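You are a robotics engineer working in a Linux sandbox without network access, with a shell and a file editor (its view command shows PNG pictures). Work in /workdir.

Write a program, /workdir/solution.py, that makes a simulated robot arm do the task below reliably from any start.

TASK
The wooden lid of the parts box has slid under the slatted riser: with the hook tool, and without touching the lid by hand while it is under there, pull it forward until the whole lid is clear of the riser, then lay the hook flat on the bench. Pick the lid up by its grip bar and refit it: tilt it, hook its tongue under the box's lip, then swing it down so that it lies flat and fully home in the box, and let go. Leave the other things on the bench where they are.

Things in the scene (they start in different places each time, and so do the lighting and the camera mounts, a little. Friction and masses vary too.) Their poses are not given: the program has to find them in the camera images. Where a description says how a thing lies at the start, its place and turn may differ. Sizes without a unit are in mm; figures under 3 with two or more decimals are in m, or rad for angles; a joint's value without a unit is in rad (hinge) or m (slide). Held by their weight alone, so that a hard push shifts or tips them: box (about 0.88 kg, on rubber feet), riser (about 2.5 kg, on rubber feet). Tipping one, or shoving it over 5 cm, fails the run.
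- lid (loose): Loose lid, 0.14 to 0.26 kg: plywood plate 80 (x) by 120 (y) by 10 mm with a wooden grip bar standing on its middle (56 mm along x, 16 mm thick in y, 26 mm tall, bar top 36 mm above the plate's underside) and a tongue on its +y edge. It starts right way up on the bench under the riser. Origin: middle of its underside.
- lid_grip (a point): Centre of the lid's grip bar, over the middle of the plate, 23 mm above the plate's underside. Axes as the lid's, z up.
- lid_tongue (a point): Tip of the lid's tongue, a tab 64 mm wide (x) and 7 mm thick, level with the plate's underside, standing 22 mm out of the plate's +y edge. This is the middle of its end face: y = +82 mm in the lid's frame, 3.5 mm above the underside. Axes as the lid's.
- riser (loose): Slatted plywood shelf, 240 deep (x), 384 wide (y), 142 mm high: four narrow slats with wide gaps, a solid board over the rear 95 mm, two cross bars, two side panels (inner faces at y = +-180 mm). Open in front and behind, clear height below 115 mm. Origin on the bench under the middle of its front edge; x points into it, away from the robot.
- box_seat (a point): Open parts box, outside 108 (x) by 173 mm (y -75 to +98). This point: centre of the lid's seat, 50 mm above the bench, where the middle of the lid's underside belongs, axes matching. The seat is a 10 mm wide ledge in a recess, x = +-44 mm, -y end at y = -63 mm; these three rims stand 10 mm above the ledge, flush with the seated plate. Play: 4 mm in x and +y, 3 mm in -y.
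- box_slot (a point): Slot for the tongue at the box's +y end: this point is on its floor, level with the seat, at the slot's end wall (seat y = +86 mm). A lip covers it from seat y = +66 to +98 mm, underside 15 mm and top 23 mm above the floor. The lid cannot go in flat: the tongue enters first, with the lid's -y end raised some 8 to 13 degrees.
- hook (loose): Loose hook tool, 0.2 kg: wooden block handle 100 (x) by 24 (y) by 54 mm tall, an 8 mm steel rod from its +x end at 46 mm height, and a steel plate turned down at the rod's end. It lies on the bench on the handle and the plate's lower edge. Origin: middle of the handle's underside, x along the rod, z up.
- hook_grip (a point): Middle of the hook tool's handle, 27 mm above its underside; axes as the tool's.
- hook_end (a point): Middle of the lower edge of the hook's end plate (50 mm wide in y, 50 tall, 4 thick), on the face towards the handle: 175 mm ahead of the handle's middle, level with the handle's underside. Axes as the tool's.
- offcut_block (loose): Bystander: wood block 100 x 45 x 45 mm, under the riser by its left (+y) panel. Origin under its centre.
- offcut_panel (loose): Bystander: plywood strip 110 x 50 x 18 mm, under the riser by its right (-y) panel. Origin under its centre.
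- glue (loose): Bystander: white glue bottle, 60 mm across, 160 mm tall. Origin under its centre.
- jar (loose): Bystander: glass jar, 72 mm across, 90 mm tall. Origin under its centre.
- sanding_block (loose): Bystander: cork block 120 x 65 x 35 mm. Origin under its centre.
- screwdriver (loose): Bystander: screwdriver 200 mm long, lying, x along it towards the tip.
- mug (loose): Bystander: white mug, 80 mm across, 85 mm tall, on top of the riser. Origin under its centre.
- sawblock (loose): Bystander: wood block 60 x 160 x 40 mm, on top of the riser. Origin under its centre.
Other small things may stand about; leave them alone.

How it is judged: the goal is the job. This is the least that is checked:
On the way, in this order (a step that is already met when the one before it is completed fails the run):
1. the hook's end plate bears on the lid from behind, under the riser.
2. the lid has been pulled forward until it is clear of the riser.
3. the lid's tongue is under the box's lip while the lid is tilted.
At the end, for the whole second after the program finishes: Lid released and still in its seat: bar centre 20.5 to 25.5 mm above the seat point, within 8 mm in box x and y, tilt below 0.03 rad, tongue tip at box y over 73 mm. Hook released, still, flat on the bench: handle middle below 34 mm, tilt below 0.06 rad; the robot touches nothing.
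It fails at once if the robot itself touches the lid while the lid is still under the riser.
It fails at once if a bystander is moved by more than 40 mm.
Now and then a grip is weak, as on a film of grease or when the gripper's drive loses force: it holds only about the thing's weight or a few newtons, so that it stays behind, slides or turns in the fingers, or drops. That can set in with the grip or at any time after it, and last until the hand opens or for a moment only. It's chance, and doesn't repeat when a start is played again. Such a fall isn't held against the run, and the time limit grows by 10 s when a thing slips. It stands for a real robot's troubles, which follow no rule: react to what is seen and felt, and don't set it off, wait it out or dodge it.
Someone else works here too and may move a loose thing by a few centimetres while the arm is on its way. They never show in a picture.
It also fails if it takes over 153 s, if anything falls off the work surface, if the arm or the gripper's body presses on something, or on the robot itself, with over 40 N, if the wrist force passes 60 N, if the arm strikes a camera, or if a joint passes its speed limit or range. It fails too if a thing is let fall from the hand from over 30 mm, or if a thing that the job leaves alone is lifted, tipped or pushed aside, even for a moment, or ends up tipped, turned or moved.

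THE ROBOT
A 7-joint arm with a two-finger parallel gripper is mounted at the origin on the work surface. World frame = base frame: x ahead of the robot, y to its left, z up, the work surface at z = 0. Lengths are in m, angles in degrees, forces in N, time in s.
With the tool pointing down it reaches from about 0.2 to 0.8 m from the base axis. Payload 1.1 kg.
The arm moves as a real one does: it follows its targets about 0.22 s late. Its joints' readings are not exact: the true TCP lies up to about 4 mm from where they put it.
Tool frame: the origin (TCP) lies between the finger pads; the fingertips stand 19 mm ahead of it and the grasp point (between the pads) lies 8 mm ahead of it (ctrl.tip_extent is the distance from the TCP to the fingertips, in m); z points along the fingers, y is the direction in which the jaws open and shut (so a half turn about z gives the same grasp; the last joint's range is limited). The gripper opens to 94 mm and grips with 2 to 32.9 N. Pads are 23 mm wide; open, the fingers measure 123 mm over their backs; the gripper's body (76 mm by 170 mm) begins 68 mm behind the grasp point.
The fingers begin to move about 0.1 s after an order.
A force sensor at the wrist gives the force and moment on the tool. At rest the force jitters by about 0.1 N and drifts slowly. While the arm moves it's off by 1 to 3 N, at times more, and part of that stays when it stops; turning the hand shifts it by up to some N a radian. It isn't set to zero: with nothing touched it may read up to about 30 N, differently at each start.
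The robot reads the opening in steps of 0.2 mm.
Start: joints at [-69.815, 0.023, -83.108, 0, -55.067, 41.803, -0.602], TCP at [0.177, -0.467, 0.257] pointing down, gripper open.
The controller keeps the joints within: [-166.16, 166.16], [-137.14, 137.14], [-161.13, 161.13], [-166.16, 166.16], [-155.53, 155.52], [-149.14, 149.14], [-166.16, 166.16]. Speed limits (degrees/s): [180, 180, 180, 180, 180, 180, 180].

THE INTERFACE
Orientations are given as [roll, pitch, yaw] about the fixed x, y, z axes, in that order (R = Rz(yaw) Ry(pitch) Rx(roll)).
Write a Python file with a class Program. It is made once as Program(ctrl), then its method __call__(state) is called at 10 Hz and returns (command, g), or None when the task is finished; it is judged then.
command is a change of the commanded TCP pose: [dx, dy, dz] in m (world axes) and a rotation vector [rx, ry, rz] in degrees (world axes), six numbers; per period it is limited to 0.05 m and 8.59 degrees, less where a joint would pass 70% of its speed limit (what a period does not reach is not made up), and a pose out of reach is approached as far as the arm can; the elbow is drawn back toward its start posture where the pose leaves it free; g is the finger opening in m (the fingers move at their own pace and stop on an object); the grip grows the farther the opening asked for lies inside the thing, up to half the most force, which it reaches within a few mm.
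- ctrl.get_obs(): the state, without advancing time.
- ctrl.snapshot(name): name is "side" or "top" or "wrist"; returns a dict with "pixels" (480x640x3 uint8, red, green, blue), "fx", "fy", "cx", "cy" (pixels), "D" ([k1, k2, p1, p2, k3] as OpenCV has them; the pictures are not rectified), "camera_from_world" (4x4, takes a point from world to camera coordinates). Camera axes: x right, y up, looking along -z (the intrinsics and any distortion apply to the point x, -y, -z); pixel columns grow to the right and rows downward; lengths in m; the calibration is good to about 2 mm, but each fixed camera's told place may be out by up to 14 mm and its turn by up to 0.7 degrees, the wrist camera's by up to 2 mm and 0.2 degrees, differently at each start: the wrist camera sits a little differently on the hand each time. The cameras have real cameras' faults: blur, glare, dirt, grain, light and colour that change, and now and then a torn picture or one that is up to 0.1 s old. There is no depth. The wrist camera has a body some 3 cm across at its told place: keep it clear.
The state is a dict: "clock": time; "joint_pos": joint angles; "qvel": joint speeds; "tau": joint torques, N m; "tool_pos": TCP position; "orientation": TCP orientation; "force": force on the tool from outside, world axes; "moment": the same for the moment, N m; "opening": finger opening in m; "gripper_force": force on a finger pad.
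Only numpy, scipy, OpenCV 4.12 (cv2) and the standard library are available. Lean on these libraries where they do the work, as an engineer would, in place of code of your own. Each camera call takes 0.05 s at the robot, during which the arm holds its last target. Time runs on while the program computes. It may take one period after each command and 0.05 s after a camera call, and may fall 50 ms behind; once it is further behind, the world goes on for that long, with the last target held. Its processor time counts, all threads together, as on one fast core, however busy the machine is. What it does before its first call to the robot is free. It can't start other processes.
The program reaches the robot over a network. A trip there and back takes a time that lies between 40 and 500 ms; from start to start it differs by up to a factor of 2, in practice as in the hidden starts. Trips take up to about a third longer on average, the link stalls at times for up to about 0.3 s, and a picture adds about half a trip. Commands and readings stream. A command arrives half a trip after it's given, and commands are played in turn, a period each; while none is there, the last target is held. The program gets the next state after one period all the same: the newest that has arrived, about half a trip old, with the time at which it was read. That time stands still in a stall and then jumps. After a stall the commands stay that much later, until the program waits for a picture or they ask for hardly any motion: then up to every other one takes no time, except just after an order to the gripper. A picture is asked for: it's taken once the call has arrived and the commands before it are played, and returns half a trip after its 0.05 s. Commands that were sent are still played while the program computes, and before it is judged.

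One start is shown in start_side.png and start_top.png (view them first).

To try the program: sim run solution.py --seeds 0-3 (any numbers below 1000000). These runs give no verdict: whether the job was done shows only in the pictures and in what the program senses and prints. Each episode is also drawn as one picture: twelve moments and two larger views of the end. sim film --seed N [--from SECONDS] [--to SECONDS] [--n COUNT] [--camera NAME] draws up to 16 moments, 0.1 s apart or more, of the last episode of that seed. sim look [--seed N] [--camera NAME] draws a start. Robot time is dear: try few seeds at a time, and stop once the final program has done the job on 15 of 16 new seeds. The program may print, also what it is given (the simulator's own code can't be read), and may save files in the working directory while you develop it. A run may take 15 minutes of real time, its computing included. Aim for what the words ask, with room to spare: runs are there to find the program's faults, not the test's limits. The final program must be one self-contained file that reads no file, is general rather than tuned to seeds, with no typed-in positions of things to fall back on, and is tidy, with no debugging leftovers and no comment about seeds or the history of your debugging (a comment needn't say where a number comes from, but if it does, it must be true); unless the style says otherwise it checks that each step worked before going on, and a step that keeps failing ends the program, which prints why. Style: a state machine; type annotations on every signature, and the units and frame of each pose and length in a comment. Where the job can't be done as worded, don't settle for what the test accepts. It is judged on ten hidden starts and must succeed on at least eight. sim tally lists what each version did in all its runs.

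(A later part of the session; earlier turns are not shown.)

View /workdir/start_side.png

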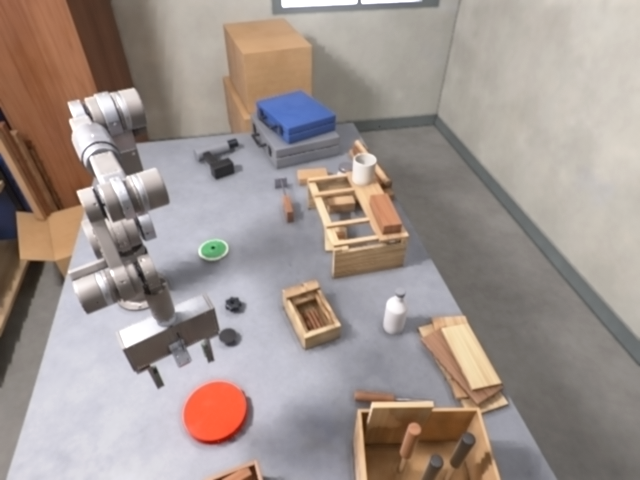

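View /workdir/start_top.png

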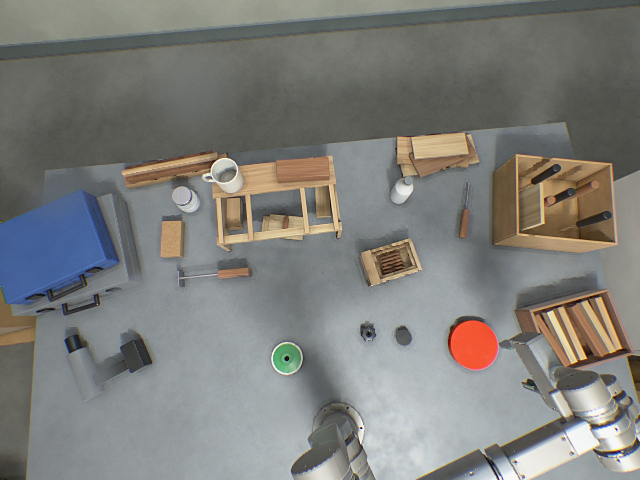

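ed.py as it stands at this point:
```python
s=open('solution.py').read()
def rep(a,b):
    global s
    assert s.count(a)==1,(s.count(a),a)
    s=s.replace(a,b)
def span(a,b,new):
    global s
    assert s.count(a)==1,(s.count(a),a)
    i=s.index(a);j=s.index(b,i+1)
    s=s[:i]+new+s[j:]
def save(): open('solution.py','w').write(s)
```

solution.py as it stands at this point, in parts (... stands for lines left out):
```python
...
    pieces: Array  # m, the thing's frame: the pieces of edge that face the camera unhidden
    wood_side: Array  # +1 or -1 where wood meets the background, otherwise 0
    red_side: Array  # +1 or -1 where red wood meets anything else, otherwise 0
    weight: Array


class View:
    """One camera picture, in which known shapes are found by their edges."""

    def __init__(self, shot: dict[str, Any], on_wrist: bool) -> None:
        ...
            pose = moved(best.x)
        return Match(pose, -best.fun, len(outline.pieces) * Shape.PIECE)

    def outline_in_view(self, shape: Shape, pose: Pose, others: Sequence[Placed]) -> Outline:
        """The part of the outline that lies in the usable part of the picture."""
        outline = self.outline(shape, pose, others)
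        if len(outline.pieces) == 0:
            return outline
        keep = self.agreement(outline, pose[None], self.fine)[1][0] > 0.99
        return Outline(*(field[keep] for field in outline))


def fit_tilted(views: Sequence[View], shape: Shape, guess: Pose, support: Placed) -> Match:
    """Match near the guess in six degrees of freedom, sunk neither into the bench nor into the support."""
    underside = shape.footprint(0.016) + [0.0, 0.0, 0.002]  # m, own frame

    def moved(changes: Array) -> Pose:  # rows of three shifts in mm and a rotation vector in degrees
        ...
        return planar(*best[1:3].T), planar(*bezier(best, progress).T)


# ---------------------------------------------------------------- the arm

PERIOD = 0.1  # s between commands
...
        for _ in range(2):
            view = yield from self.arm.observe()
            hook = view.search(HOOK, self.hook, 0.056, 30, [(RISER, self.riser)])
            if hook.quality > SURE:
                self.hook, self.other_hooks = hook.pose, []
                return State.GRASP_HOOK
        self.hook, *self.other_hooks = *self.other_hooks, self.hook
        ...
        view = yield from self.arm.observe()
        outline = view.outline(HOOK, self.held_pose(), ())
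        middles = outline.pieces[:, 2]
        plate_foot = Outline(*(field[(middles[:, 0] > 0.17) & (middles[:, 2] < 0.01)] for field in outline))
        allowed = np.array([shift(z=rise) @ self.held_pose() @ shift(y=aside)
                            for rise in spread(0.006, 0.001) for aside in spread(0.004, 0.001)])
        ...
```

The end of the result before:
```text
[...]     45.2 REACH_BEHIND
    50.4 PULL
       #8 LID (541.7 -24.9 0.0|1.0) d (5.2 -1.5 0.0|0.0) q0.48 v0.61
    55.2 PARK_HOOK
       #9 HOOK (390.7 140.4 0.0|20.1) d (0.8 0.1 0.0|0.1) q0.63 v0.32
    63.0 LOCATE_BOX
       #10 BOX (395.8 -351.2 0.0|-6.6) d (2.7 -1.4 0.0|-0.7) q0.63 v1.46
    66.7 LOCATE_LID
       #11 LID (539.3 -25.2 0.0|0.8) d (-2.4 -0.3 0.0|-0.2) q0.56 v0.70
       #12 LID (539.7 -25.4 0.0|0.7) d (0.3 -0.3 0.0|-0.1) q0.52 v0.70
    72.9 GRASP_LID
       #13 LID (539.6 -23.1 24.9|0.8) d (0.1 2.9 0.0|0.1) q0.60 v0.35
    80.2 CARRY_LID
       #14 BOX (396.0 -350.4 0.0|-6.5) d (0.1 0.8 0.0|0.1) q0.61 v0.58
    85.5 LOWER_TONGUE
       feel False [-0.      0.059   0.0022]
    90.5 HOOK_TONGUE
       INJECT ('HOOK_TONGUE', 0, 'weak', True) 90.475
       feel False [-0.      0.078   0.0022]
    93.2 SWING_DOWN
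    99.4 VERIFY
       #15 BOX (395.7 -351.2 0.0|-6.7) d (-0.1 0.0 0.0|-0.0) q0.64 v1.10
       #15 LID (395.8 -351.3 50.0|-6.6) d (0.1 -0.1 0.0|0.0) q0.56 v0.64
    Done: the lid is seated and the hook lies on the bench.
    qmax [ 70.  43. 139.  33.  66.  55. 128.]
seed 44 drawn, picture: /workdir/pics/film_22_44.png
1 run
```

```bash
cd /workdir; python3 - <<'E'
from ed import *
rep("            if hook.quality > SURE:\n                self.hook, self.other_hooks","            if hook.quality > SURE and (not self.other_hooks or view.steel_strength(hook.pose) > 0.18):\n                self.hook, self.other_hooks")
rep("    def outline_in_view(",'''    def steel_strength(self, hook: Pose) -> float:
        """Mean strength of the edges of the hook's rod and plate that are in view."""
        outline = self.outline_in_view(HOOK, hook, ())
        steel = outline.only(outline.pieces[:, 2, 0] > 0.06)
        return float(self.score(steel, hook[None], self.fine)[0]) if len(steel.pieces) else 0.0

    def outline_in_view(''')
rep("    weight: Array\n",'''    weight: Array

    def only(self, keep: Array) -> "Outline":
        return Outline(*(field[keep] for field in self))
''')
span("        keep = self.agreement(outline, pose[None]","\n\ndef fit_tilted","        return outline.only(self.agreement(outline, pose[None], self.fine)[1][0] > 0.99)\n")
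rep("Outline(*(field[(middles[:, 0] > 0.17) & (middles[:, 2] < 0.01)] for field in outline))","outline.only((middles[:, 0] > 0.17) & (middles[:, 2] < 0.01))")
save()
E
n=$(grep -n -- "--- the arm" solution.py | cut -d: -f1); sed -n "$n,+480p" solution.py
```

```bash
cd /workdir; sleep 1; n=$(grep -n -- "--- the arm" solution.py | cut -d: -f1); sed -n "$((n+481)),\$p" solution.py; awk 'length>118' solution.py
```

```text
# ---------------------------------------------------------------- the arm

PERIOD = 0.1  # s between commands
MAX_TWIST = 150.0  # degrees of the last joint's range that are used
LEAST_RADIUS = 0.3  # m from the base axis, inside which the arm is cramped
FAST, CARRY, SLOW, CREEP = 0.4, 0.2, 0.08, 0.004  # m/s, top speeds of the TCP
SPIN, CARRY_SPIN = 80.0, 70.0  # degrees/s, top turning speeds of the empty and the loaded hand
FIRM = 7.0  # N on a pad, least force of a sound grip
TRAVEL_HEIGHT = 0.22  # m, TCP height at which the fingers clear the riser and the bottles
SIGHT = shift(0.077, 0.01)  # m, hand frame: above the middle of what the wrist camera sees freely

Steps = Generator[Command, None, Any]


class Slip(Exception):
    """The thing in the hand is not held as it was gripped."""


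class Arm:
    """Motions and senses. Each motion is a generator that yields one command per period."""

    def __init__(self, ctrl: Any) -> None:
        self.ctrl = ctrl
        self.readings: list[dict[str, Any]] = []
        self.sense(ctrl.get_obs())
        self.target = self.pose  # commanded hand pose
        self.jaws = 0.05  # m, commanded opening
        self.held_width: float | None = None  # m, while something is gripped
        self.least_force = FIRM  # N on a pad, below which the hold counts as lost

    def sense(self, state: dict[str, Any]) -> None:
        """Take in the newest state."""
        if not self.readings or state["clock"] > self.readings[-1]["clock"]:
            self.readings = [*self.readings[-9:], state]
        self.pose = shift(*state["tool_pos"]) @ turn("xyz", state["orientation"]) @ turn("y", 180)

    def recent(self, key: str, count: int = 3) -> Array:
        """Mean of the latest readings of one quantity."""
        return np.mean([reading[key] for reading in self.readings[-count:]], 0)

    def step(self, pose: Pose) -> Steps:
        """Command one hand pose; raises Slip if the jaws have lost their hold."""
        if self.held_width is not None and not self.holds(self.held_width):
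            raise Slip("the jaws lost their hold")
        spin = Rotation.from_matrix(pose[:3, :3] @ self.target[:3, :3].T).as_rotvec(degrees=True)
        change = np.r_[pose[:3, 3] - self.target[:3, 3], spin]
        self.target = pose
        yield change, self.jaws

    def holds(self, width: float) -> bool:
        """Whether the jaws press firmly on something of that width (m)."""
        return (abs(self.recent("opening", 2) - width) < 0.004
                and self.recent("gripper_force", 2) > self.least_force)

    def wait(self, seconds: float) -> Steps:
        for _ in range(round(seconds / PERIOD)):
            yield from self.step(self.target)

    def move(self, goal: Pose, speed: float, via: Sequence[Pose] = ()) -> Steps:
        """Move smoothly to the goal, along the Bezier curve that the via poses control."""
        poses = np.array([self.target, *via, goal])
        angles = Rotation.from_matrix(poses[:, :3, :3]).as_euler("ZYX", degrees=True)
        angles[:, 0] = bearing_of(poses) + twist_of(poses)  # never turn through the joint's stop
        share = np.linspace(0, 1, 200)
        controls = np.c_[poses[:, :3, 3], angles]
        path = bezier(controls, share)
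        twist = path[:, 3] - np.degrees(np.arctan2(path[:, 1], path[:, 0]))
        strides = np.linalg.norm(np.diff(path[:, :3], axis=0), axis=1)
        twist *= 1 + np.abs(angles[:, 1]).min() / 45  # a leaning hand needs more of the last joint
        turns = np.abs(np.diff(np.c_[path[:, 3], twist, 2.5 * path[:, 4:]], axis=0)).max(1)
        spin = SPIN if self.jaws > 0 else CARRY_SPIN
        clock = np.r_[0, np.cumsum(np.maximum(strides / speed, turns / spin) + 1e-9)]
        # A steady pace, eased in and out over half a second.
        pace = np.convolve(np.ones(int(clock[-1] / PERIOD) + 1), [1, 2, 2, 2, 1])
        for point in bezier(controls, np.interp(pace.cumsum() / pace.sum() * clock[-1], clock, share)):
            yield from self.step(shift(*point[:3]) @ turn("ZYX", point[3:]))

    def travel(self, goal: Pose) -> Steps:
        """Move the empty hand to a high pose, rising first."""
        raised = at_height(self.target, TRAVEL_HEIGHT)
        yield from self.move(goal, FAST, [raised, raised] if self.target[2, 3] < 0.19 else [])

    def settle(self, within: float = 0.003) -> Steps:
        """Wait until the arm is at rest within that distance (m) of its target, or stays short of it."""
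        for waited in range(25):
            yield from self.step(self.target)
            still = np.abs(self.readings[-1]["qvel"]).max() < 1.2
            if still and waited >= 3 and (distance(self.pose, self.target) < within or waited >= 14):
                return

    def observe(self) -> Steps:
        """Come to rest in free air and return the wrist view; the commands go on from the pose reached."""
        goal = self.target
        yield from self.settle()
        if distance(self.pose, goal) > 0.006 or abs(yaw_of(relative(goal, self.pose))) > 3:
            self.target = self.pose
            yield from self.move(goal, CARRY)
            yield from self.settle()
        view = self.look()
        self.sense(self.ctrl.get_obs())
        self.target = self.pose
        return view

    def feel(self, goal: Pose, speed: float, force: float) -> Steps:
        """Move straight towards the goal's position until that force (N) resists.

        Returns the hand pose at first contact, to which the arm eases back, or None.
        """
        start, rest = self.target, self.recent("force")
        way = goal[:3, 3] - start[:3, 3]
        length = max(np.linalg.norm(way), 1e-6)
        count = int(length / speed / PERIOD) + 1
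        for index in range(1, count + 12):
            yield from self.step(shift(*way * min(index / count, 1.0)) @ start)
            pushes = [(rest - reading["force"]) @ way / length for reading in self.readings[-2:]]
            if min(pushes) > force or pushes[1] > 3 * force:
                first = self.readings[-2 if pushes[0] > force else -1]
                contact = shift(*(first["tool_pos"] - start[:3, 3])) @ start
                yield from self.step(contact)
                return contact
            if index > count + 2 and (goal[:3, 3] - self.pose[:3, 3]) @ way / length < 0.0005:
                break
        return None

    def grip(self, width: float) -> Steps:
        """Close on a thing of that width (m); raises Slip if the hold is not firm."""
        self.jaws, self.least_force = 0.0, FIRM
        for _ in range(25):
            yield from self.step(self.target)
            if self.holds(width):
                break
        self.held_width = width
        yield from self.wait(PERIOD)

    def abandon_hold(self) -> Steps:
        """After a slip, take back any descent still to come and stop; returns whether the jaws are still filled."""
        self.held_width = None
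        yield from self.step(shift(z=np.clip(self.pose[2, 3] - self.target[2, 3], 0.0, 0.025)) @ self.target)
        yield from self.wait(0.5)
        yield from self.settle()
        return self.recent("opening", 1) > 0.008

    def release(self, opening: float) -> Steps:
        """Open the jaws that far (m)."""
        self.jaws, self.held_width = opening, None
        for _ in range(25):
            yield from self.step(self.target)
            if self.recent("opening", 1) > opening - 0.012:
                return

    def look(self, camera: str = "wrist") -> View:
        return View(self.ctrl.snapshot(camera), camera == "wrist")


def at_height(pose: Pose, height: float) -> Pose:
    """The pose moved up or down to that height (m) over the bench."""
    return shift(z=height - pose[2, 3]) @ pose


def viewpoint(place: Pose, height: float) -> Pose:
    """Upright hand pose, the TCP at that height (m), that has the wrist camera over the place."""
    return at_height(on_bench(place) @ np.linalg.inv(SIGHT), height)


# ---------------------------------------------------------------- the job

HANDLE_WIDTH, BAR_WIDTH = 0.024, 0.016  # m, between the jaws
HANDLE_TOP, BAR_TOP = 0.054, 0.036  # m over the thing's underside
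HANDLE_GRIP = 0.041  # m, TCP over the handle's underside
OPEN = 0.052  # m, opening with which either is approached
HOOK_END = shift(0.175)  # m, hook frame: middle of the end plate's lower edge
TONGUE = shift(y=0.082)  # m, lid frame: middle of the lower edge of the tongue's tip
SEAT = shift(z=0.05)  # m, box frame
LID_GRIP = shift(-0.009, 0.0, 0.0355)  # m, lid frame: the hand on the bar
LEAN = 30.0  # degrees by which the hand leans back on the hook, to stay clear of the riser
NOSE_DOWN = 3.0  # degrees by which the hook dips behind the lid, so that only its plate is low
STEEP_DIP = 10.0  # degrees of dip that lift the handle over small things
LID_TILT = 10.5  # degrees by which the lid is tilted to enter
SKIM = 0.0022  # m over the slot's floor at which the tongue slides in
HOOK_HEIGHT, PASS_HEIGHT = 0.02, 0.034  # m over the bench: the hook carried, and passing over the lid
LID_HEIGHT = 0.14  # m, TCP over the bench while the lid is carried
RISER_GAP = 0.02  # m, least distance of the leaning hand's TCP from the riser's front
PULLED_OUT = 0.092  # m in front of the riser to which the lid's middle is pulled
ENTRY, HOOKED, HOME = 0.059, 0.078, 0.083  # m, seat y of the tongue's tip: before the lip, under it, home
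SURE = 0.3  # least quality of a match that is believed
MAX_SETBACKS = 3  # failures of one step that are retried


class State(Enum):
    SURVEY = auto()
    INSPECT_RISER = auto()
    LOCATE_HOOK = auto()
    GRASP_HOOK = auto()
    TURN_HOOK = auto()
    AIM_HOOK = auto()
    REACH_BEHIND = auto()
    PULL = auto()
    PARK_HOOK = auto()
    LOCATE_BOX = auto()
    LOCATE_LID = auto()
    GRASP_LID = auto()
    CARRY_LID = auto()
    LOWER_TONGUE = auto()
    HOOK_TONGUE = auto()
    SWING_DOWN = auto()
    VERIFY = auto()
    RECOVER_HOOK = auto()
    RECOVER_LID = auto()
    RETURN_LID = auto()
    SEARCH_LID = auto()
    DONE = auto()


class Setback(Exception):
    """A step did not work; the job goes on from the given state."""

    def __init__(self, reason: str, resume: State) -> None:
        super().__init__(reason)
        self.resume = resume


class Program:
    """The state machine. Each state is the method of its name, which returns the next state."""

    def __init__(self, ctrl: Any) -> None:
        self.arm = Arm(ctrl)
        self.riser = self.box = self.lid = self.hook = np.eye(4)  # latest estimates, set by the survey
        self.other_hooks: list[Pose] = []  # less likely places of the hook
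        self.clutter = np.empty((0, 3))  # m, world: points under the other things
        self.survey_corrected = False  # whether the top camera's error has been taken out
        self.lid_known = False  # whether the lid has been seen since the hook last came near it
        self.hook_turned = False  # whether the hook has been laid out for the leaning hand
        self.held: Shape | None = None
        self.grip = np.eye(4)  # hand pose in the frame of the held thing
        self.lid_place = np.eye(4)  # where the lid was picked from the bench
        self.floor = 0.0  # m, seat frame: height of the slot's floor, if it was felt early
        self.steps = self.run()

    def __call__(self, state: dict[str, Any]) -> Command | None:
        self.arm.sense(state)
        return next(self.steps, None)

    def run(self) -> Steps:
        state = State.SURVEY
        setbacks = dict.fromkeys(State, 0)
        while state is not State.DONE:
            try:
                state = yield from getattr(self, state.name.lower())()
            except (Setback, Slip) as trouble:
                setbacks[state] += 1
                if setbacks[state] > MAX_SETBACKS:
                    print(f"Giving up, {state.name} keeps failing: {trouble}")
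                    return
                print(f"{state.name} failed: {trouble}")
                if isinstance(trouble, Setback):
                    state = trouble.resume
                else:
                    state = State.RECOVER_HOOK if self.held is HOOK else State.RECOVER_LID
        print("Done: the lid is seated and the hook lies on the bench.")

    # ---- finding things

    def survey(self) -> Steps:
        """Find everything roughly with the fixed cameras."""
        yield from self.arm.wait(PERIOD)
        plan, side = Plan(self.arm.look("top")), self.arm.look("side")
        riser = plan.find(RISER, spread(28, 4), 2)[0]
        box = plan.find(BOX, np.arange(-90, 90, 10), 3, [(RISER, riser.pose)])[0]
        known = [(RISER, riser.pose), (BOX, box.pose)]
        hooks = plan.find_hooks(side, known)
        if min(riser.quality, box.quality, hooks[0].quality) < 0.4:
            raise Setback("riser, box and hook are not all in the top picture", State.SURVEY)
        self.riser, self.box = riser.pose, box.pose
        self.hook, *self.other_hooks = (match.pose for match in hooks[:3])
        self.lid = plan.view.search(LID, self.riser @ shift(0.08), 0.06, 24, known[:1]).pose
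        before_riser = apply(self.riser, patch(-0.4, 0.03, -0.6, 0.6, 0.008))
        self.clutter = plan.clutter([*known, (HOOK, self.hook), (LID, self.lid)], before_riser)
        return State.INSPECT_RISER

    def inspect_riser(self) -> Steps:
        """Measure the riser, and the lid through its slats or in front of it."""
        expected = relative(self.riser, self.lid)
        for depth in sorted((0.06, -0.06), key=lambda x: abs(x - expected[0, 3])):  # m, riser x of the camera
            over = self.riser @ shift(depth, np.clip(expected[1, 3], -0.02, 0.02))
            yield from self.arm.travel(viewpoint(over, 0.27))
            view = yield from self.arm.observe()
            if depth > 0:
                self.measure_riser(view)
            guess = self.riser @ shift(depth, expected[1, 3] / 2)
            lid = view.search(LID, guess, 0.068, 30, [(RISER, self.riser), (HOOK, self.hook)])
            if lid.quality > SURE and lid.in_view > 0.25:
                self.lid, self.lid_known = lid.pose, True
                return State.LOCATE_HOOK
        raise Setback("the lid is not seen at the riser", State.INSPECT_RISER)

    def measure_riser(self, view: View) -> None:
        """Place the riser from a wrist view; the first time, this also shows the top camera's error."""
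        riser = view.search(RISER, self.riser, 0.044, 3)
        if riser.quality < 0.8 * SURE:
            raise Setback("the riser is not seen", State.INSPECT_RISER)
        if not self.survey_corrected:
            error = shift(*(riser.pose - self.riser)[:3, 3])
            self.box, self.hook, self.clutter = error @ self.box, error @ self.hook, apply(error, self.clutter)
        self.riser, self.survey_corrected = riser.pose, True

    def locate_hook(self) -> Steps:
        """Measure the hook with the whole of it across the wrist picture."""
        middle = self.hook @ shift(0.06)
        across = min((middle @ turn("z", angle) for angle in (-115, -90, -65, 65, 90, 115)),
                     key=lambda place: abs(twist_of(place)))
        yield from self.arm.travel(viewpoint(across, 0.24))
        for _ in range(2):
            view = yield from self.arm.observe()
            hook = view.search(HOOK, self.hook, 0.056, 30, [(RISER, self.riser)])
            if hook.quality > SURE and (not self.other_hooks or view.steel_strength(hook.pose) > 0.18):
                self.hook, self.other_hooks = hook.pose, []
                return State.GRASP_HOOK
        self.hook, *self.other_hooks = *self.other_hooks, self.hook
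        raise Setback("the hook is not where it was expected", State.LOCATE_HOOK)

    # ---- working with the hook

    def lid_is_out(self) -> bool:
        """Whether the lid is far enough out of the riser for the upright hand to reach its bar."""
        lid = relative(self.riser, self.lid)
        rear = apply(lid, LID.footprint(1.0))[:, 0].max()  # m, riser x
        return (rear < -0.012 and lid[0, 3] < -0.065) or abs(lid[1, 3]) > 0.3

    def free_space(self, *low: Placed) -> FreeSpace:
        return FreeSpace(self.clutter, low, [(RISER, self.riser), (BOX, self.box)])

    @staticmethod
    def hook_outlines(grip: Pose) -> tuple[Array, Array]:
        """Points (m, hook frame) under the hook with the fingers, and under the gripper's body."""
        place = on_bench(grip)
        fingers = apply(place, patch(-0.012, 0.012, -0.036, 0.036, 0.03))
        back, front = (-0.11, 0.0) if tilt_of(grip) > 1.0 else (-0.038, 0.055)
        return np.vstack([HOOK.footprint(0.03), fingers]), apply(place, patch(back, front, -0.085, 0.085, 0.045))

    def choose_hook_grip(self) -> Pose:
        """Hand pose in the hook's frame: leaning back where there is room for it, otherwise upright."""
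        space = self.free_space()

        def gap(room: Array, grip: Pose) -> float:
            return min(room[Plan.cells(apply(self.hook, self.hook_outlines(grip)[1]))].min(), 0.025)

        spare = HOOK_END[0, 3] - self.depth_behind_lid() - RISER_GAP - 0.008  # m
        leaning = shift(np.clip(spare, -0.02, 0.022), 0.0, HANDLE_GRIP) @ turn("y", -LEAN)
        facing = turn("z", 180 if abs(twist_of(self.hook)) > MAX_TWIST - 15 else 0)
        upright = max((shift(x, 0.0, HANDLE_GRIP) @ facing for x in (0.015, 0.0, 0.03, -0.015)),
                      key=lambda grip: 3 * gap(space.body_room, grip) + gap(space.load_room, grip))
        seen = relative(self.riser, self.hook)
        at_opening = abs(seen[1, 3]) < 0.1 and abs(yaw_of(seen)) < 25
        in_reach = abs(twist_of(self.hook)) < 90 and np.hypot(*self.hook[:2, 3]) > 0.33
        roomy = gap(space.body_room, leaning) > 0.02 and gap(space.load_room, leaning) > 0.01
        return leaning if in_reach and (roomy or at_opening or self.hook_turned) else upright

    def grasp_hook(self) -> Steps:
        """Look once more from close by, grip the handle and lift the hook."""
        grip = self.choose_hook_grip()
        for _ in range(3):
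            close = self.hook @ turn("z", yaw_of(grip)) @ shift(-0.04, 0.0, 0.115)
            yield from self.arm.move(close, FAST, [at_height(close, max(self.arm.target[2, 3], close[2, 3]))])
            view = yield from self.arm.observe()
            hook = view.search(HOOK, self.hook, 0.044, 18, [(RISER, self.riser)])
            if hook.quality < SURE or hook.in_view < 0.08:
                raise Setback("the hook is no longer under the hand", State.LOCATE_HOOK)
            before, self.hook = self.hook, hook.pose
            if distance(before, self.hook) < 0.008 and abs(yaw_of(relative(before, self.hook))) < 5:
                break
        else:
            raise Setback("the hook does not lie still", State.LOCATE_HOOK)
        yield from self.reach_over(self.hook, grip, HANDLE_TOP, State.LOCATE_HOOK)
        self.held, self.grip = HOOK, grip
        yield from self.arm.grip(HANDLE_WIDTH)
        yield from self.arm.move(shift(z=HOOK_HEIGHT) @ self.arm.target, SLOW)
        if self.lid_is_out():
            return State.PARK_HOOK
        if tilt_of(grip) < 1.0:
            return State.TURN_HOOK
        behind, aside = relative(self.lid, self.hook @ HOOK_END)[:2, 3]  # m, lid frame
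        return State.REACH_BEHIND if behind > 0.025 and abs(aside) < 0.08 else State.AIM_HOOK

    def reach_over(self, thing: Pose, grip: Pose, top: float, retry: State, wary: bool = False) -> Steps:
        """Lower the open fingers to the grip (thing's frame), feeling whether they land on its top (m).

        When wary, the pose is less certain and the fingers feel their way all the way down.
        """
        entering = at_height(grip, top + self.arm.ctrl.tip_extent + (0.006 if wary else -0.001))
        above = thing @ at_height(grip, top + 0.04)
        yield from self.arm.move(above, CARRY)
        yield from self.arm.move(thing @ entering, SLOW)
        free = self.arm.recent("force", 5)
        yield from self.arm.settle()
        landed = self.arm.recent("force", 1)[2] - free[2] > 8.0
        if wary and not landed:
            contact = yield from self.arm.feel(thing @ grip, 1.25 * CREEP, 2.5)
            landed = contact is not None and distance(contact, thing @ grip) > 0.006
        elif not landed:
            yield from self.arm.move(thing @ grip, SLOW)
        if landed:
            yield from self.arm.move(above, SLOW)
            raise Setback("the fingers landed on something", retry)
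        yield from self.arm.wait(0.3)

    def check_hook_is_level(self) -> Steps:
        """Check that the hook sits in the hand as gripped: by sight, or failing that by touch."""
        view = yield from self.arm.observe()
        outline = view.outline(HOOK, self.held_pose(), ())
        middles = outline.pieces[:, 2]
        plate_foot = outline.only((middles[:, 0] > 0.17) & (middles[:, 2] < 0.01))
        allowed = np.array([shift(z=rise) @ self.held_pose() @ shift(y=aside)
                            for rise in spread(0.006, 0.001) for aside in spread(0.004, 0.001)])
        seen = view.score(plate_foot, allowed, view.fine).max() > SURE
        if seen or self.dip_at(on_bench(self.held_pose())) > 0:  # a steep dip: no room to touch down
            return
        carried, lying = self.arm.target, on_bench(self.held_pose()) @ self.grip
        if tilt_of(self.held_pose()) > NOSE_DOWN:
            yield from self.arm.move(shift(z=HOOK_HEIGHT) @ lying, SLOW)
            yield from self.arm.settle()
        contact = yield from self.arm.feel(shift(z=-0.003) @ lying, 2 * CREEP, 1.5)
        if contact is None or distance(contact, lying) > 0.005:
            self.hook = on_bench(self.held_pose())
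            yield from self.let_go()
            raise Setback("the hook has shifted in the fingers", State.GRASP_HOOK)
        yield from self.arm.move(carried, SLOW)

    def held_pose(self) -> Pose:
        """Where the held thing is commanded to be."""
        return self.arm.target @ np.linalg.inv(self.grip)

    def dip_at(self, places: Pose) -> float:
        """Dip (degrees) for carrying the hook over the places: steep by clutter or near the base."""
        points = apply(places, patch(-0.05, 0.05, -0.025, 0.025, 0.015))
        crowded = Plan.room(self.clutter)[Plan.cells(points)].min() < 0.012
        cramped = tilt_of(self.grip) > 1.0 and np.linalg.norm(places[..., :2, 3], axis=-1).min() < 0.33
        return STEEP_DIP if crowded or cramped else 0.0

    def carry_hook(self, goal: Pose, space: FreeSpace) -> Steps:
        """Carry the hook low, round other things, to above a pose on the bench."""
        flat = on_bench(self.grip)
        back = np.linalg.inv(flat)
        load, body = (apply(back, points) for points in self.hook_outlines(self.grip))
        via, path = space.route(on_bench(self.held_pose()) @ flat, goal @ flat, load, body)
        dip = turn("y", self.dip_at(path @ back))
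        hand = back @ shift(z=HOOK_HEIGHT) @ HOOK_END @ dip @ relative(HOOK_END, self.grip)
        if distance(self.arm.target, path[0] @ hand) > 0.006:
            yield from self.arm.move(path[0] @ hand, SLOW)
        yield from self.arm.move(path[-1] @ hand, CARRY, via @ hand)

    def lay_hook(self, places: Pose, dislike: Array, space: FreeSpace) -> Steps:
        """Lay the hook down on the best of the places, given each one's extra cost."""
        crowding = space.crowding(places, *self.hook_outlines(self.grip))
        self.hook = places[np.argmin(crowding + dislike)]
        yield from self.carry_hook(self.hook, space)
        yield from self.arm.move(shift(z=0.0005) @ self.hook @ self.grip, 0.03)
        yield from self.let_go()

    def let_go(self) -> Steps:
        """Open the hand and lift it clear."""
        yield from self.arm.wait(0.2)
        yield from self.arm.release(OPEN)
        self.held = None
        yield from self.arm.move(shift(z=0.06) @ self.arm.target, CARRY)

    def turn_hook(self) -> Steps:
        """Lay the hook down pointing away from the robot, where the leaning hand can take it."""
        places = planar_grid(np.arange(0.34, 0.5, 0.015), spread(0.3, 0.02), spread(80, 8))
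        places = places[(np.abs(twist_of(places)) < 75) & (np.abs(twist_of(places @ self.grip)) < MAX_TWIST - 5)
                        & (np.hypot(places[:, 0, 3], places[:, 1, 3]) > 0.37)]
        space = self.free_space()
        leaning = space.crowding(places, *self.hook_outlines(turn("y", -LEAN)))
        way = np.linalg.norm(places[:, :2, 3] - self.hook[:2, 3], axis=1)  # m
        swing = np.abs(twist_of(places @ self.grip) - twist_of(self.arm.target))  # degrees
        yield from self.lay_hook(places, leaning + 0.1 * way + 0.0005 * swing, space)
        self.hook_turned = True
        return State.GRASP_HOOK

    def depth_behind_lid(self) -> float:
        """Riser x (m) at which the hook's plate comes down clear behind the lid."""
        lid = relative(self.riser, self.lid)
```

```text
        points = apply(lid, LID.footprint(0.004))
        return points[np.abs(points[:, 1] - lid[1, 3]) < 0.03, 0].max() + 0.01

    def hand_for_plate(self, depth: float, side: float, height: float, dip: float | None = None) -> Pose:
        """Hand pose that has the hook's end there (m, riser frame); the dip (degrees) defaults to dip_at's."""
        end = self.riser @ shift(depth, side)
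        if dip is None:
            dip = self.dip_at(end @ np.linalg.inv(HOOK_END))
        return end @ shift(z=height) @ turn("y", dip) @ relative(HOOK_END, self.grip)

    def away_from_box(self) -> float:
        """Sign of the riser's y direction that leads away from the box."""
        return -np.sign(relative(self.riser, self.box)[1, 3])

    def lane(self) -> float:
        """Riser y (m) along which the plate passes beside the lid's bar, if it can on the side far from the box."""
        lid = relative(self.riser, self.lid)
        offset = (0.044 + 0.028 * abs(lid[1, 0])) * self.away_from_box()
        return lid[1, 3] + offset if abs(lid[1, 3] + offset) < 0.065 else lid[1, 3] - offset

    def aim_hook(self) -> Steps:
        """Bring the hook to the riser's opening and see whether the lid is still where it was."""
        end = relative(self.riser, self.held_pose() @ HOOK_END)
        front = min(relative(self.riser, self.lid)[0, 3] - 0.06, -0.025)  # m, riser x
        if end[0, 3] > front and abs(end[1, 3]) < 0.16:
            yield from self.arm.move(shift(*self.riser[:3, 0] * (front - end[0, 3])) @ self.arm.target, SLOW)
        goal = self.riser @ shift(front, self.lane()) @ np.linalg.inv(HOOK_END)
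        yield from self.carry_hook(goal, self.free_space((BAR, self.lid)))
        yield from self.check_hook_is_level()
        entrance = self.hand_for_plate(front, self.lane(), PASS_HEIGHT)
        yield from self.arm.move(entrance, CARRY)
        self.lid_known = False
        for short in (0.035, 0.01, -0.015):  # m short of the lid's middle
            depth = relative(self.riser, self.lid)[0, 3] - short
            yield from self.arm.move(self.hand_for_plate(depth, self.lane(), PASS_HEIGHT), 0.12)
            lid = yield from self.look_past_hook()
            if lid.quality > SURE and lid.in_view > 0.15:
                if distance(lid.pose, self.lid) > 0.006:
                    self.lid = lid.pose
                return State.REACH_BEHIND
        yield from self.arm.move(entrance, SLOW)
        raise Setback("the lid is not seen ahead of the hook", State.RECOVER_HOOK)

    def look_past_hook(self) -> Steps:
        """Return the lid's match in the wrist picture while the hook is held."""
        view = yield from self.arm.observe()
        return view.search(LID, self.lid, 0.044, 18, [(RISER, self.riser), (HOOK, self.held_pose())])

    def reach_behind(self) -> Steps:
        """Take the plate past the bar and lower it to the bench behind the lid."""
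        depth, side = self.depth_behind_lid(), relative(self.riser, self.lid)[1, 3]
        end = relative(self.riser, self.held_pose() @ HOOK_END)
        if depth - HOOK_END[0, 3] + self.grip[0, 3] > -RISER_GAP:
            yield from self.arm.move(self.hand_for_plate(-0.025, end[1, 3], end[2, 3]), SLOW)
            raise Setback("the lid lies too deep for this grip", State.RECOVER_HOOK)
        self.lid_known = False
        if end[0, 3] < relative(self.riser, self.lid)[0, 3]:
            beside = self.hand_for_plate(end[0, 3], self.lane(), PASS_HEIGHT + 0.008)
            yield from self.arm.move(self.hand_for_plate(depth, self.lane(), PASS_HEIGHT, 0.0), 0.12, [beside] * 2)
        yield from self.arm.move(self.hand_for_plate(depth, side, HOOK_HEIGHT, NOSE_DOWN), SLOW)
        # Touching the bench turns the hook a little in the pads, which takes up any error in height.
        yield from self.arm.move(self.hand_for_plate(depth, side, -0.001, NOSE_DOWN), 0.03)
        yield from self.arm.wait(0.2)
        yield from self.arm.move(self.hand_for_plate(depth, side, 0.001, NOSE_DOWN), SLOW)
        return State.PULL

    def pull(self) -> Steps:
        """Draw the lid out of the riser, along the line with the most room, and see that it came."""
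        start = self.held_pose()
        _, side, height = relative(self.riser, start @ HOOK_END)[:3, 3]  # m, riser frame
        depth = LID.high[0, 0] - PULLED_OUT
        drifts = spread(0.03, 0.005)
        ends = self.riser @ planar(depth, side + drifts, 0.0) @ np.linalg.inv(HOOK_END)
        load, body = self.hook_outlines(self.grip)
        load = np.vstack([load, apply(HOOK_END @ shift(-LID.high[0, 0]), LID.footprint(0.03))])
        side += drifts[np.argmin(self.free_space().crowding(ends, load, body) + 5 * np.abs(drifts))]
        yield from self.arm.move(self.hand_for_plate(depth, side, height, STEEP_DIP), 0.06)
        aside = side + 0.025 * self.away_from_box()  # so that the rod does not hide the bar
        yield from self.arm.move(self.hand_for_plate(depth + 0.012, aside, HOOK_HEIGHT + 0.004), SLOW,
                                 [self.hand_for_plate(depth + 0.014, side, height + 0.004, STEEP_DIP)])
        self.lid = self.riser @ shift(-PULLED_OUT, side)
        lid = yield from self.look_past_hook()
        if lid.quality > SURE and lid.in_view > 0.25:
            self.lid, self.lid_known = lid.pose, True
        if not (self.lid_known and self.lid_is_out()):
            raise Setback("the lid did not come clear of the riser", State.RECOVER_HOOK)
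        return State.PARK_HOOK

    def park_hook(self) -> Steps:
        """Lay the hook on a free part of the bench, away from the lid's way to the box."""
        places = planar_grid(np.arange(0.3, 0.52, 0.015), spread(0.4, 0.02), spread(80, 10))
        places = places[(np.abs(twist_of(places)) < 60) & (np.abs(twist_of(places @ self.grip)) < MAX_TWIST)
                        & (np.hypot(places[:, 0, 3], places[:, 1, 3]) > 0.36)]
        corners = apply(places, HOOK.footprint(1.0))
        beside = (self.away_from_box() * (corners[..., 1] - self.lid[1, 3])).min(1)  # m
        way = np.linalg.norm(places[:, :2, 3] - self.held_pose()[:2, 3], axis=1)  # m
        dislike = 30 * np.maximum(0.13 - beside, 0) + 0.3 * way + 0.0005 * np.abs(twist_of(places))
        yield from self.lay_hook(places, dislike, self.free_space((BAR, self.lid)))
        yield from self.arm.move(viewpoint(self.hook @ shift(0.005), 0.21), FAST)
        view = yield from self.arm.observe()
        hook = view.search(HOOK, self.hook, 0.04, 12)
        if hook.quality < SURE:
            raise Setback("the hook is not seen lying where it was put", State.LOCATE_HOOK)
        self.hook = hook.pose
        return State.LOCATE_BOX

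    def recover_hook(self) -> Steps:
        """Set the hook down where it is, to look at everything again and take a fresh grip."""
        self.hook = on_bench(self.arm.pose @ np.linalg.inv(self.grip))
        if (yield from self.arm.abandon_hold()):
            self.hook = on_bench(self.held_pose())
            if tilt_of(self.held_pose()) > 1.0:
                yield from self.arm.move(at_height(self.hook @ self.grip, self.arm.target[2, 3]), SLOW)
                yield from self.arm.wait(0.5)
            yield from self.arm.feel(self.hook @ self.grip, 2 * CREEP, 4.0)
        yield from self.let_go()
        return State.GRASP_HOOK if self.lid_known else State.INSPECT_RISER

    # ---- refitting the lid

    def locate_box(self) -> Steps:
        """Measure the box from straight above."""
        for _ in range(3):
            yield from self.arm.travel(viewpoint(self.box @ shift(y=0.01), 0.23))
            view = yield from self.arm.observe()
            box = view.search(BOX, self.box, 0.048, 15, [(LID, self.lid)])
            if box.quality > SURE:
                centred = distance(box.pose, self.box) < 0.02
                self.box = box.pose
                if centred:
                    return State.LOCATE_LID
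        raise Setback("the box is not seen", State.LOCATE_BOX)

    def locate_lid(self) -> Steps:
        """Measure the lid lying flat on the bench, from high up and then from close by."""
        for look, height in enumerate((0.19, 0.1, 0.1, 0.1)):  # m, TCP over the bench
            above = viewpoint(self.lid, height)
            yield from self.arm.move(above, FAST) if look else self.arm.travel(above)
            view = yield from self.arm.observe()
            lid = view.search(LID, self.lid, 0.052, 24, [(RISER, self.riser)])
            if lid.quality < SURE:
                break
            before, self.lid = self.lid, lid.pose
            if not self.lid_is_out():
                raise Setback("the lid is too near the riser to be gripped", State.LOCATE_HOOK)
            if look and distance(before, self.lid) < 0.008:
                self.lid_place = self.lid
                return State.GRASP_LID
        raise Setback("the lid is not where it was expected", State.SEARCH_LID)

    def grasp_lid(self) -> Steps:
        """Grip the bar. A lid that lay askew goes back to the bench first, to be gripped squarely."""
        from_bench = np.array_equal(self.lid, self.lid_place)
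        self.grip = LID_GRIP
        yield from self.reach_over(self.lid, self.grip, BAR_TOP, State.SEARCH_LID, wary=not from_bench)
        self.held = LID
        yield from self.arm.grip(BAR_WIDTH)
        along, _, height = relative(self.lid, self.arm.pose)[:3, 3]  # the jaws centre the bar in y
        self.grip = shift(along, 0.0, height)
        if from_bench:
            yield from self.arm.move(shift(z=0.025) @ self.arm.target, SLOW)
            yield from self.measure_held_lid()
        return State.CARRY_LID if from_bench or is_between_rims(self.lid, self.box) else State.RETURN_LID

    def hand_for_tongue(self, y: float, z: float, tilt: float = LID_TILT) -> Pose:
        """Hand pose that has the tongue's tip there (m, seat frame), the lid tilted (degrees)."""
        return self.box @ SEAT @ shift(0.0, y, z) @ turn("x", -tilt) @ relative(TONGUE, self.grip)

    def tongue(self) -> Array:
        """Where the tongue's tip is commanded to be (m, seat frame)."""
        return relative(self.box @ SEAT, self.held_pose() @ TONGUE)[:3, 3]

    def tongue_is_down(self) -> bool:
        """Whether the tongue is in the box, lower than the lip's top."""
        x, y, z = self.tongue()
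        return abs(x) < 0.02 and abs(y - ENTRY) < 0.035 and abs(z) < 0.02

    def lift_lid(self) -> Steps:
        """Lift the lid above the box's height, first drawing the tongue out if it is under the lip."""
        _, y, z = self.tongue()
        if self.tongue_is_down() and y > ENTRY + 0.001:
            yield from self.arm.move(self.hand_for_tongue(y, z + 0.001), 0.02)
            yield from self.arm.move(self.hand_for_tongue(ENTRY - 0.002, z + 0.001), 0.02)
        yield from self.arm.move(at_height(self.arm.target, max(LID_HEIGHT, self.arm.target[2, 3])), 0.12)

    def measure_held_lid(self) -> Steps:
        """See the lid in the hand against the bench. This takes out the wrist camera's own error."""
        view = yield from self.arm.observe()
        lid = view.search(LID, self.held_pose(), 0.012, 0)
        x, y, _ = relative(self.held_pose(), lid.pose)[:3, 3]
        if lid.quality < 0.7 * SURE or max(abs(x), abs(y)) > 0.005:
            raise Slip("the lid has shifted in the fingers")
        self.grip = shift(-x, -np.clip(y, -0.002, 0.002)) @ self.grip

    def carry_lid(self) -> Steps:
        """Bring the lid, tilted, over the box, and see that the box is still where it was."""
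        yield from self.lift_lid()
        yield from self.arm.move(shift(*self.box[:3, 0] * -0.008) @ self.hand_for_tongue(ENTRY, 0.036), CARRY)
        for _ in range(2):
            view = yield from self.arm.observe()
            box = view.search(BOX, self.box, 0.004, 0, [(LID, self.held_pose())])
            if box.quality > SURE and distance(box.pose, self.box) < 0.0035:
                return State.LOWER_TONGUE
        yield from self.arm.move(viewpoint(self.box, 0.18), CARRY)
        view = yield from self.arm.observe()
        box = view.search(BOX, self.box, 0.056, 21, [(LID, self.held_pose())])
        if box.quality > SURE:
            self.box = box.pose
        raise Setback("the box has moved", State.CARRY_LID)

    def lower_tongue(self) -> Steps:
        """Lower the tongue in front of the lip to just above the slot's floor, feeling for anything earlier."""
        yield from self.arm.move(self.hand_for_tongue(ENTRY, 0.009), 0.03, [self.hand_for_tongue(ENTRY, 0.03)])
        yield from self.arm.wait(0.3)
        contact = yield from self.arm.feel(self.hand_for_tongue(ENTRY, SKIM), CREEP, 2.5)
        self.floor = 0.0 if contact is None else self.tongue()[2]
        if self.floor > 0.004:
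            raise Setback("the tongue came down on something above the slot's floor", State.RETURN_LID)
        return State.HOOK_TONGUE

    def hook_tongue(self) -> Steps:
        """Slide the tongue under the lip."""
        height = self.floor + SKIM
        if self.floor:
            yield from self.arm.move(self.hand_for_tongue(ENTRY, height), SLOW)
            yield from self.arm.settle(0.001)
        yield from self.arm.feel(self.hand_for_tongue(HOOKED, height), 0.01, 3.5)
        if self.tongue()[1] < HOOKED - 0.002:
            raise Setback("the tongue stuck on its way under the lip", State.RETURN_LID)
        return State.SWING_DOWN

    def swing_down(self) -> Steps:
        """Swing the lid down flat as the tongue goes home, and let go if no rim resists."""
        rest = self.arm.recent("force")
        for tilt in np.interp(np.arange(31), [0, 4, 10, 30], [LID_TILT, LID_TILT - 0.6, LID_TILT - 2.2, 0.0]):
            # The arm jerks as it starts to turn, so the tongue nears the end wall only after that.
            y = np.interp(tilt, [6.0, LID_TILT - 1.0], [HOME, HOOKED])
            z = self.floor + np.interp(tilt, [0.0, 3.0], [0.0013, SKIM])
            yield from self.arm.step(self.hand_for_tongue(y, z, tilt))
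        yield from self.arm.settle()
        if self.arm.recent("force", 2)[2] - rest[2] > 9.0:
            raise Setback("the lid came down on a rim", State.RETURN_LID)
        self.lid = self.held_pose()
        yield from self.let_go()
        return State.VERIFY

    def shows_lid_seated(self, view: View) -> bool:
        """Whether the view from above shows the lid within the recess, and so off all the rims."""
        box = view.search(BOX, self.box, 0.008, 3, [(LID, self.box @ SEAT)])
        lid = view.against_wood().search(LID, box.pose @ SEAT, 0.028, 3, [(BOX, box.pose)])
        x, y, _ = relative(box.pose, lid.pose)[:3, 3]
        return box.quality > SURE and lid.quality > 1.25 * SURE and abs(x) < 0.0045 and -0.0042 < y < 0.0055

    def verify(self) -> Steps:
        """See from above that the lid is seated."""
        yield from self.arm.move(viewpoint(self.box @ shift(y=0.01), TRAVEL_HEIGHT), FAST)
        for _ in range(2):
            if self.shows_lid_seated((yield from self.arm.observe())):
                return State.DONE
        raise Setback("the lid is not seated", State.SEARCH_LID)

    def recover_lid(self) -> Steps:
        """After a slip, get the lid out of the hand at the nearest place where it can lie."""
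        self.lid = self.arm.pose @ np.linalg.inv(self.grip)
        if (yield from self.arm.abandon_hold()):
            if self.tongue_is_down():
                _, y, z = self.tongue()
                tilt = min(tilt_of(self.held_pose()), 6.0)
                yield from self.arm.move(self.hand_for_tongue(y, min(z, 0.005), tilt), 0.02)
            elif self.held_pose()[2, 3] > 0.01:
                return State.RETURN_LID
            self.lid = self.held_pose()
        yield from self.let_go()
        return State.SEARCH_LID

    def return_lid(self) -> Steps:
        """Put the lid back where it was picked from the bench."""
        self.arm.held_width, self.arm.least_force = BAR_WIDTH, -1.0  # a loose hold will do
        was_at_box = self.tongue_is_down()
        if distance(on_bench(self.held_pose()), self.lid_place) > 0.01:
            yield from self.lift_lid()
            yield from self.arm.move(at_height(self.lid_place @ self.grip, LID_HEIGHT), CARRY)
        yield from self.arm.move(shift(z=0.018) @ self.lid_place @ self.grip, 0.12)
        yield from self.arm.settle()
        yield from self.arm.feel(self.lid_place @ self.grip, 2 * CREEP, 2.5)
        self.lid = self.lid_place
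        yield from self.let_go()
        return State.LOCATE_BOX if was_at_box else State.LOCATE_LID

    def match_fallen_lid(self, views: Sequence[View]) -> Match:
        """Best match of the lid near its last place, flat on the bench or else at any tilt."""
        box, last = (BOX, self.box), on_bench(self.lid)
        flat = views[-1].search(LID, last, 0.068, 42, [box])
        overlap = BOX.contains(apply(relative(self.box, flat.pose), LID.footprint(0.01) + [0, 0, 0.004]), 0.002)
        if flat.quality > 1.25 * SURE and not overlap.any():
            return flat
        views = [view.against_wood() for view in views]
        level = [views[-1].search(LID, shift(z=height) @ last, 0.06, 30) for height in (0.025, 0.052, 0.068)]
        return max((fit_tilted(views, LID, match.pose, box) for match in level), key=lambda match: match.quality)

    def search_lid(self) -> Steps:
        """Find a lid that may lie at any tilt, on the bench or on the box, from two directions."""
        spot = planar(*self.lid[:2, 3], yaw_of(self.box))
        above = viewpoint(spot, 0.24)
        lean = shift(z=0.04) @ turn("x", np.copysign(22, spot[1, 3])) @ shift(z=-0.04)
        views = []
        for hand in (spot @ lean @ relative(spot, above), above):
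            yield from self.arm.travel(hand)
            views.append((yield from self.arm.observe()))
        if distance(spot, self.box) < 0.04 and self.shows_lid_seated(views[-1]):
            return State.DONE
        lid = self.match_fallen_lid(views)
        if lid.quality < SURE:
            raise Setback("the lid is not found", State.SEARCH_LID)
        self.lid = lid.pose
        if self.lid[2, 3] < 0.008 and tilt_of(self.lid) < 6:
            self.lid = on_bench(self.lid)
            return State.LOCATE_LID
        if is_between_rims(self.lid, self.box):
            x, y, _ = relative(self.box @ SEAT, self.lid @ TONGUE)[:3, 3]
            tilt = np.degrees(np.arctan2(0.01, y + 0.063))  # tongue on the floor, far end on the rim
            self.lid = self.box @ SEAT @ shift(x, y) @ turn("x", -tilt) @ np.linalg.inv(TONGUE)
        return State.GRASP_LID


def is_between_rims(lid: Pose, box: Pose) -> bool:
    """Whether the lid lies between the box's side rims, its tongue on the slot's floor."""
    tip = relative(box @ SEAT, lid @ TONGUE)
    return abs(tip[0, 3]) < 0.006 and abs(tip[2, 3]) < 0.006 and abs(yaw_of(tip)) < 6 and tilt_of(tip) < 9
```

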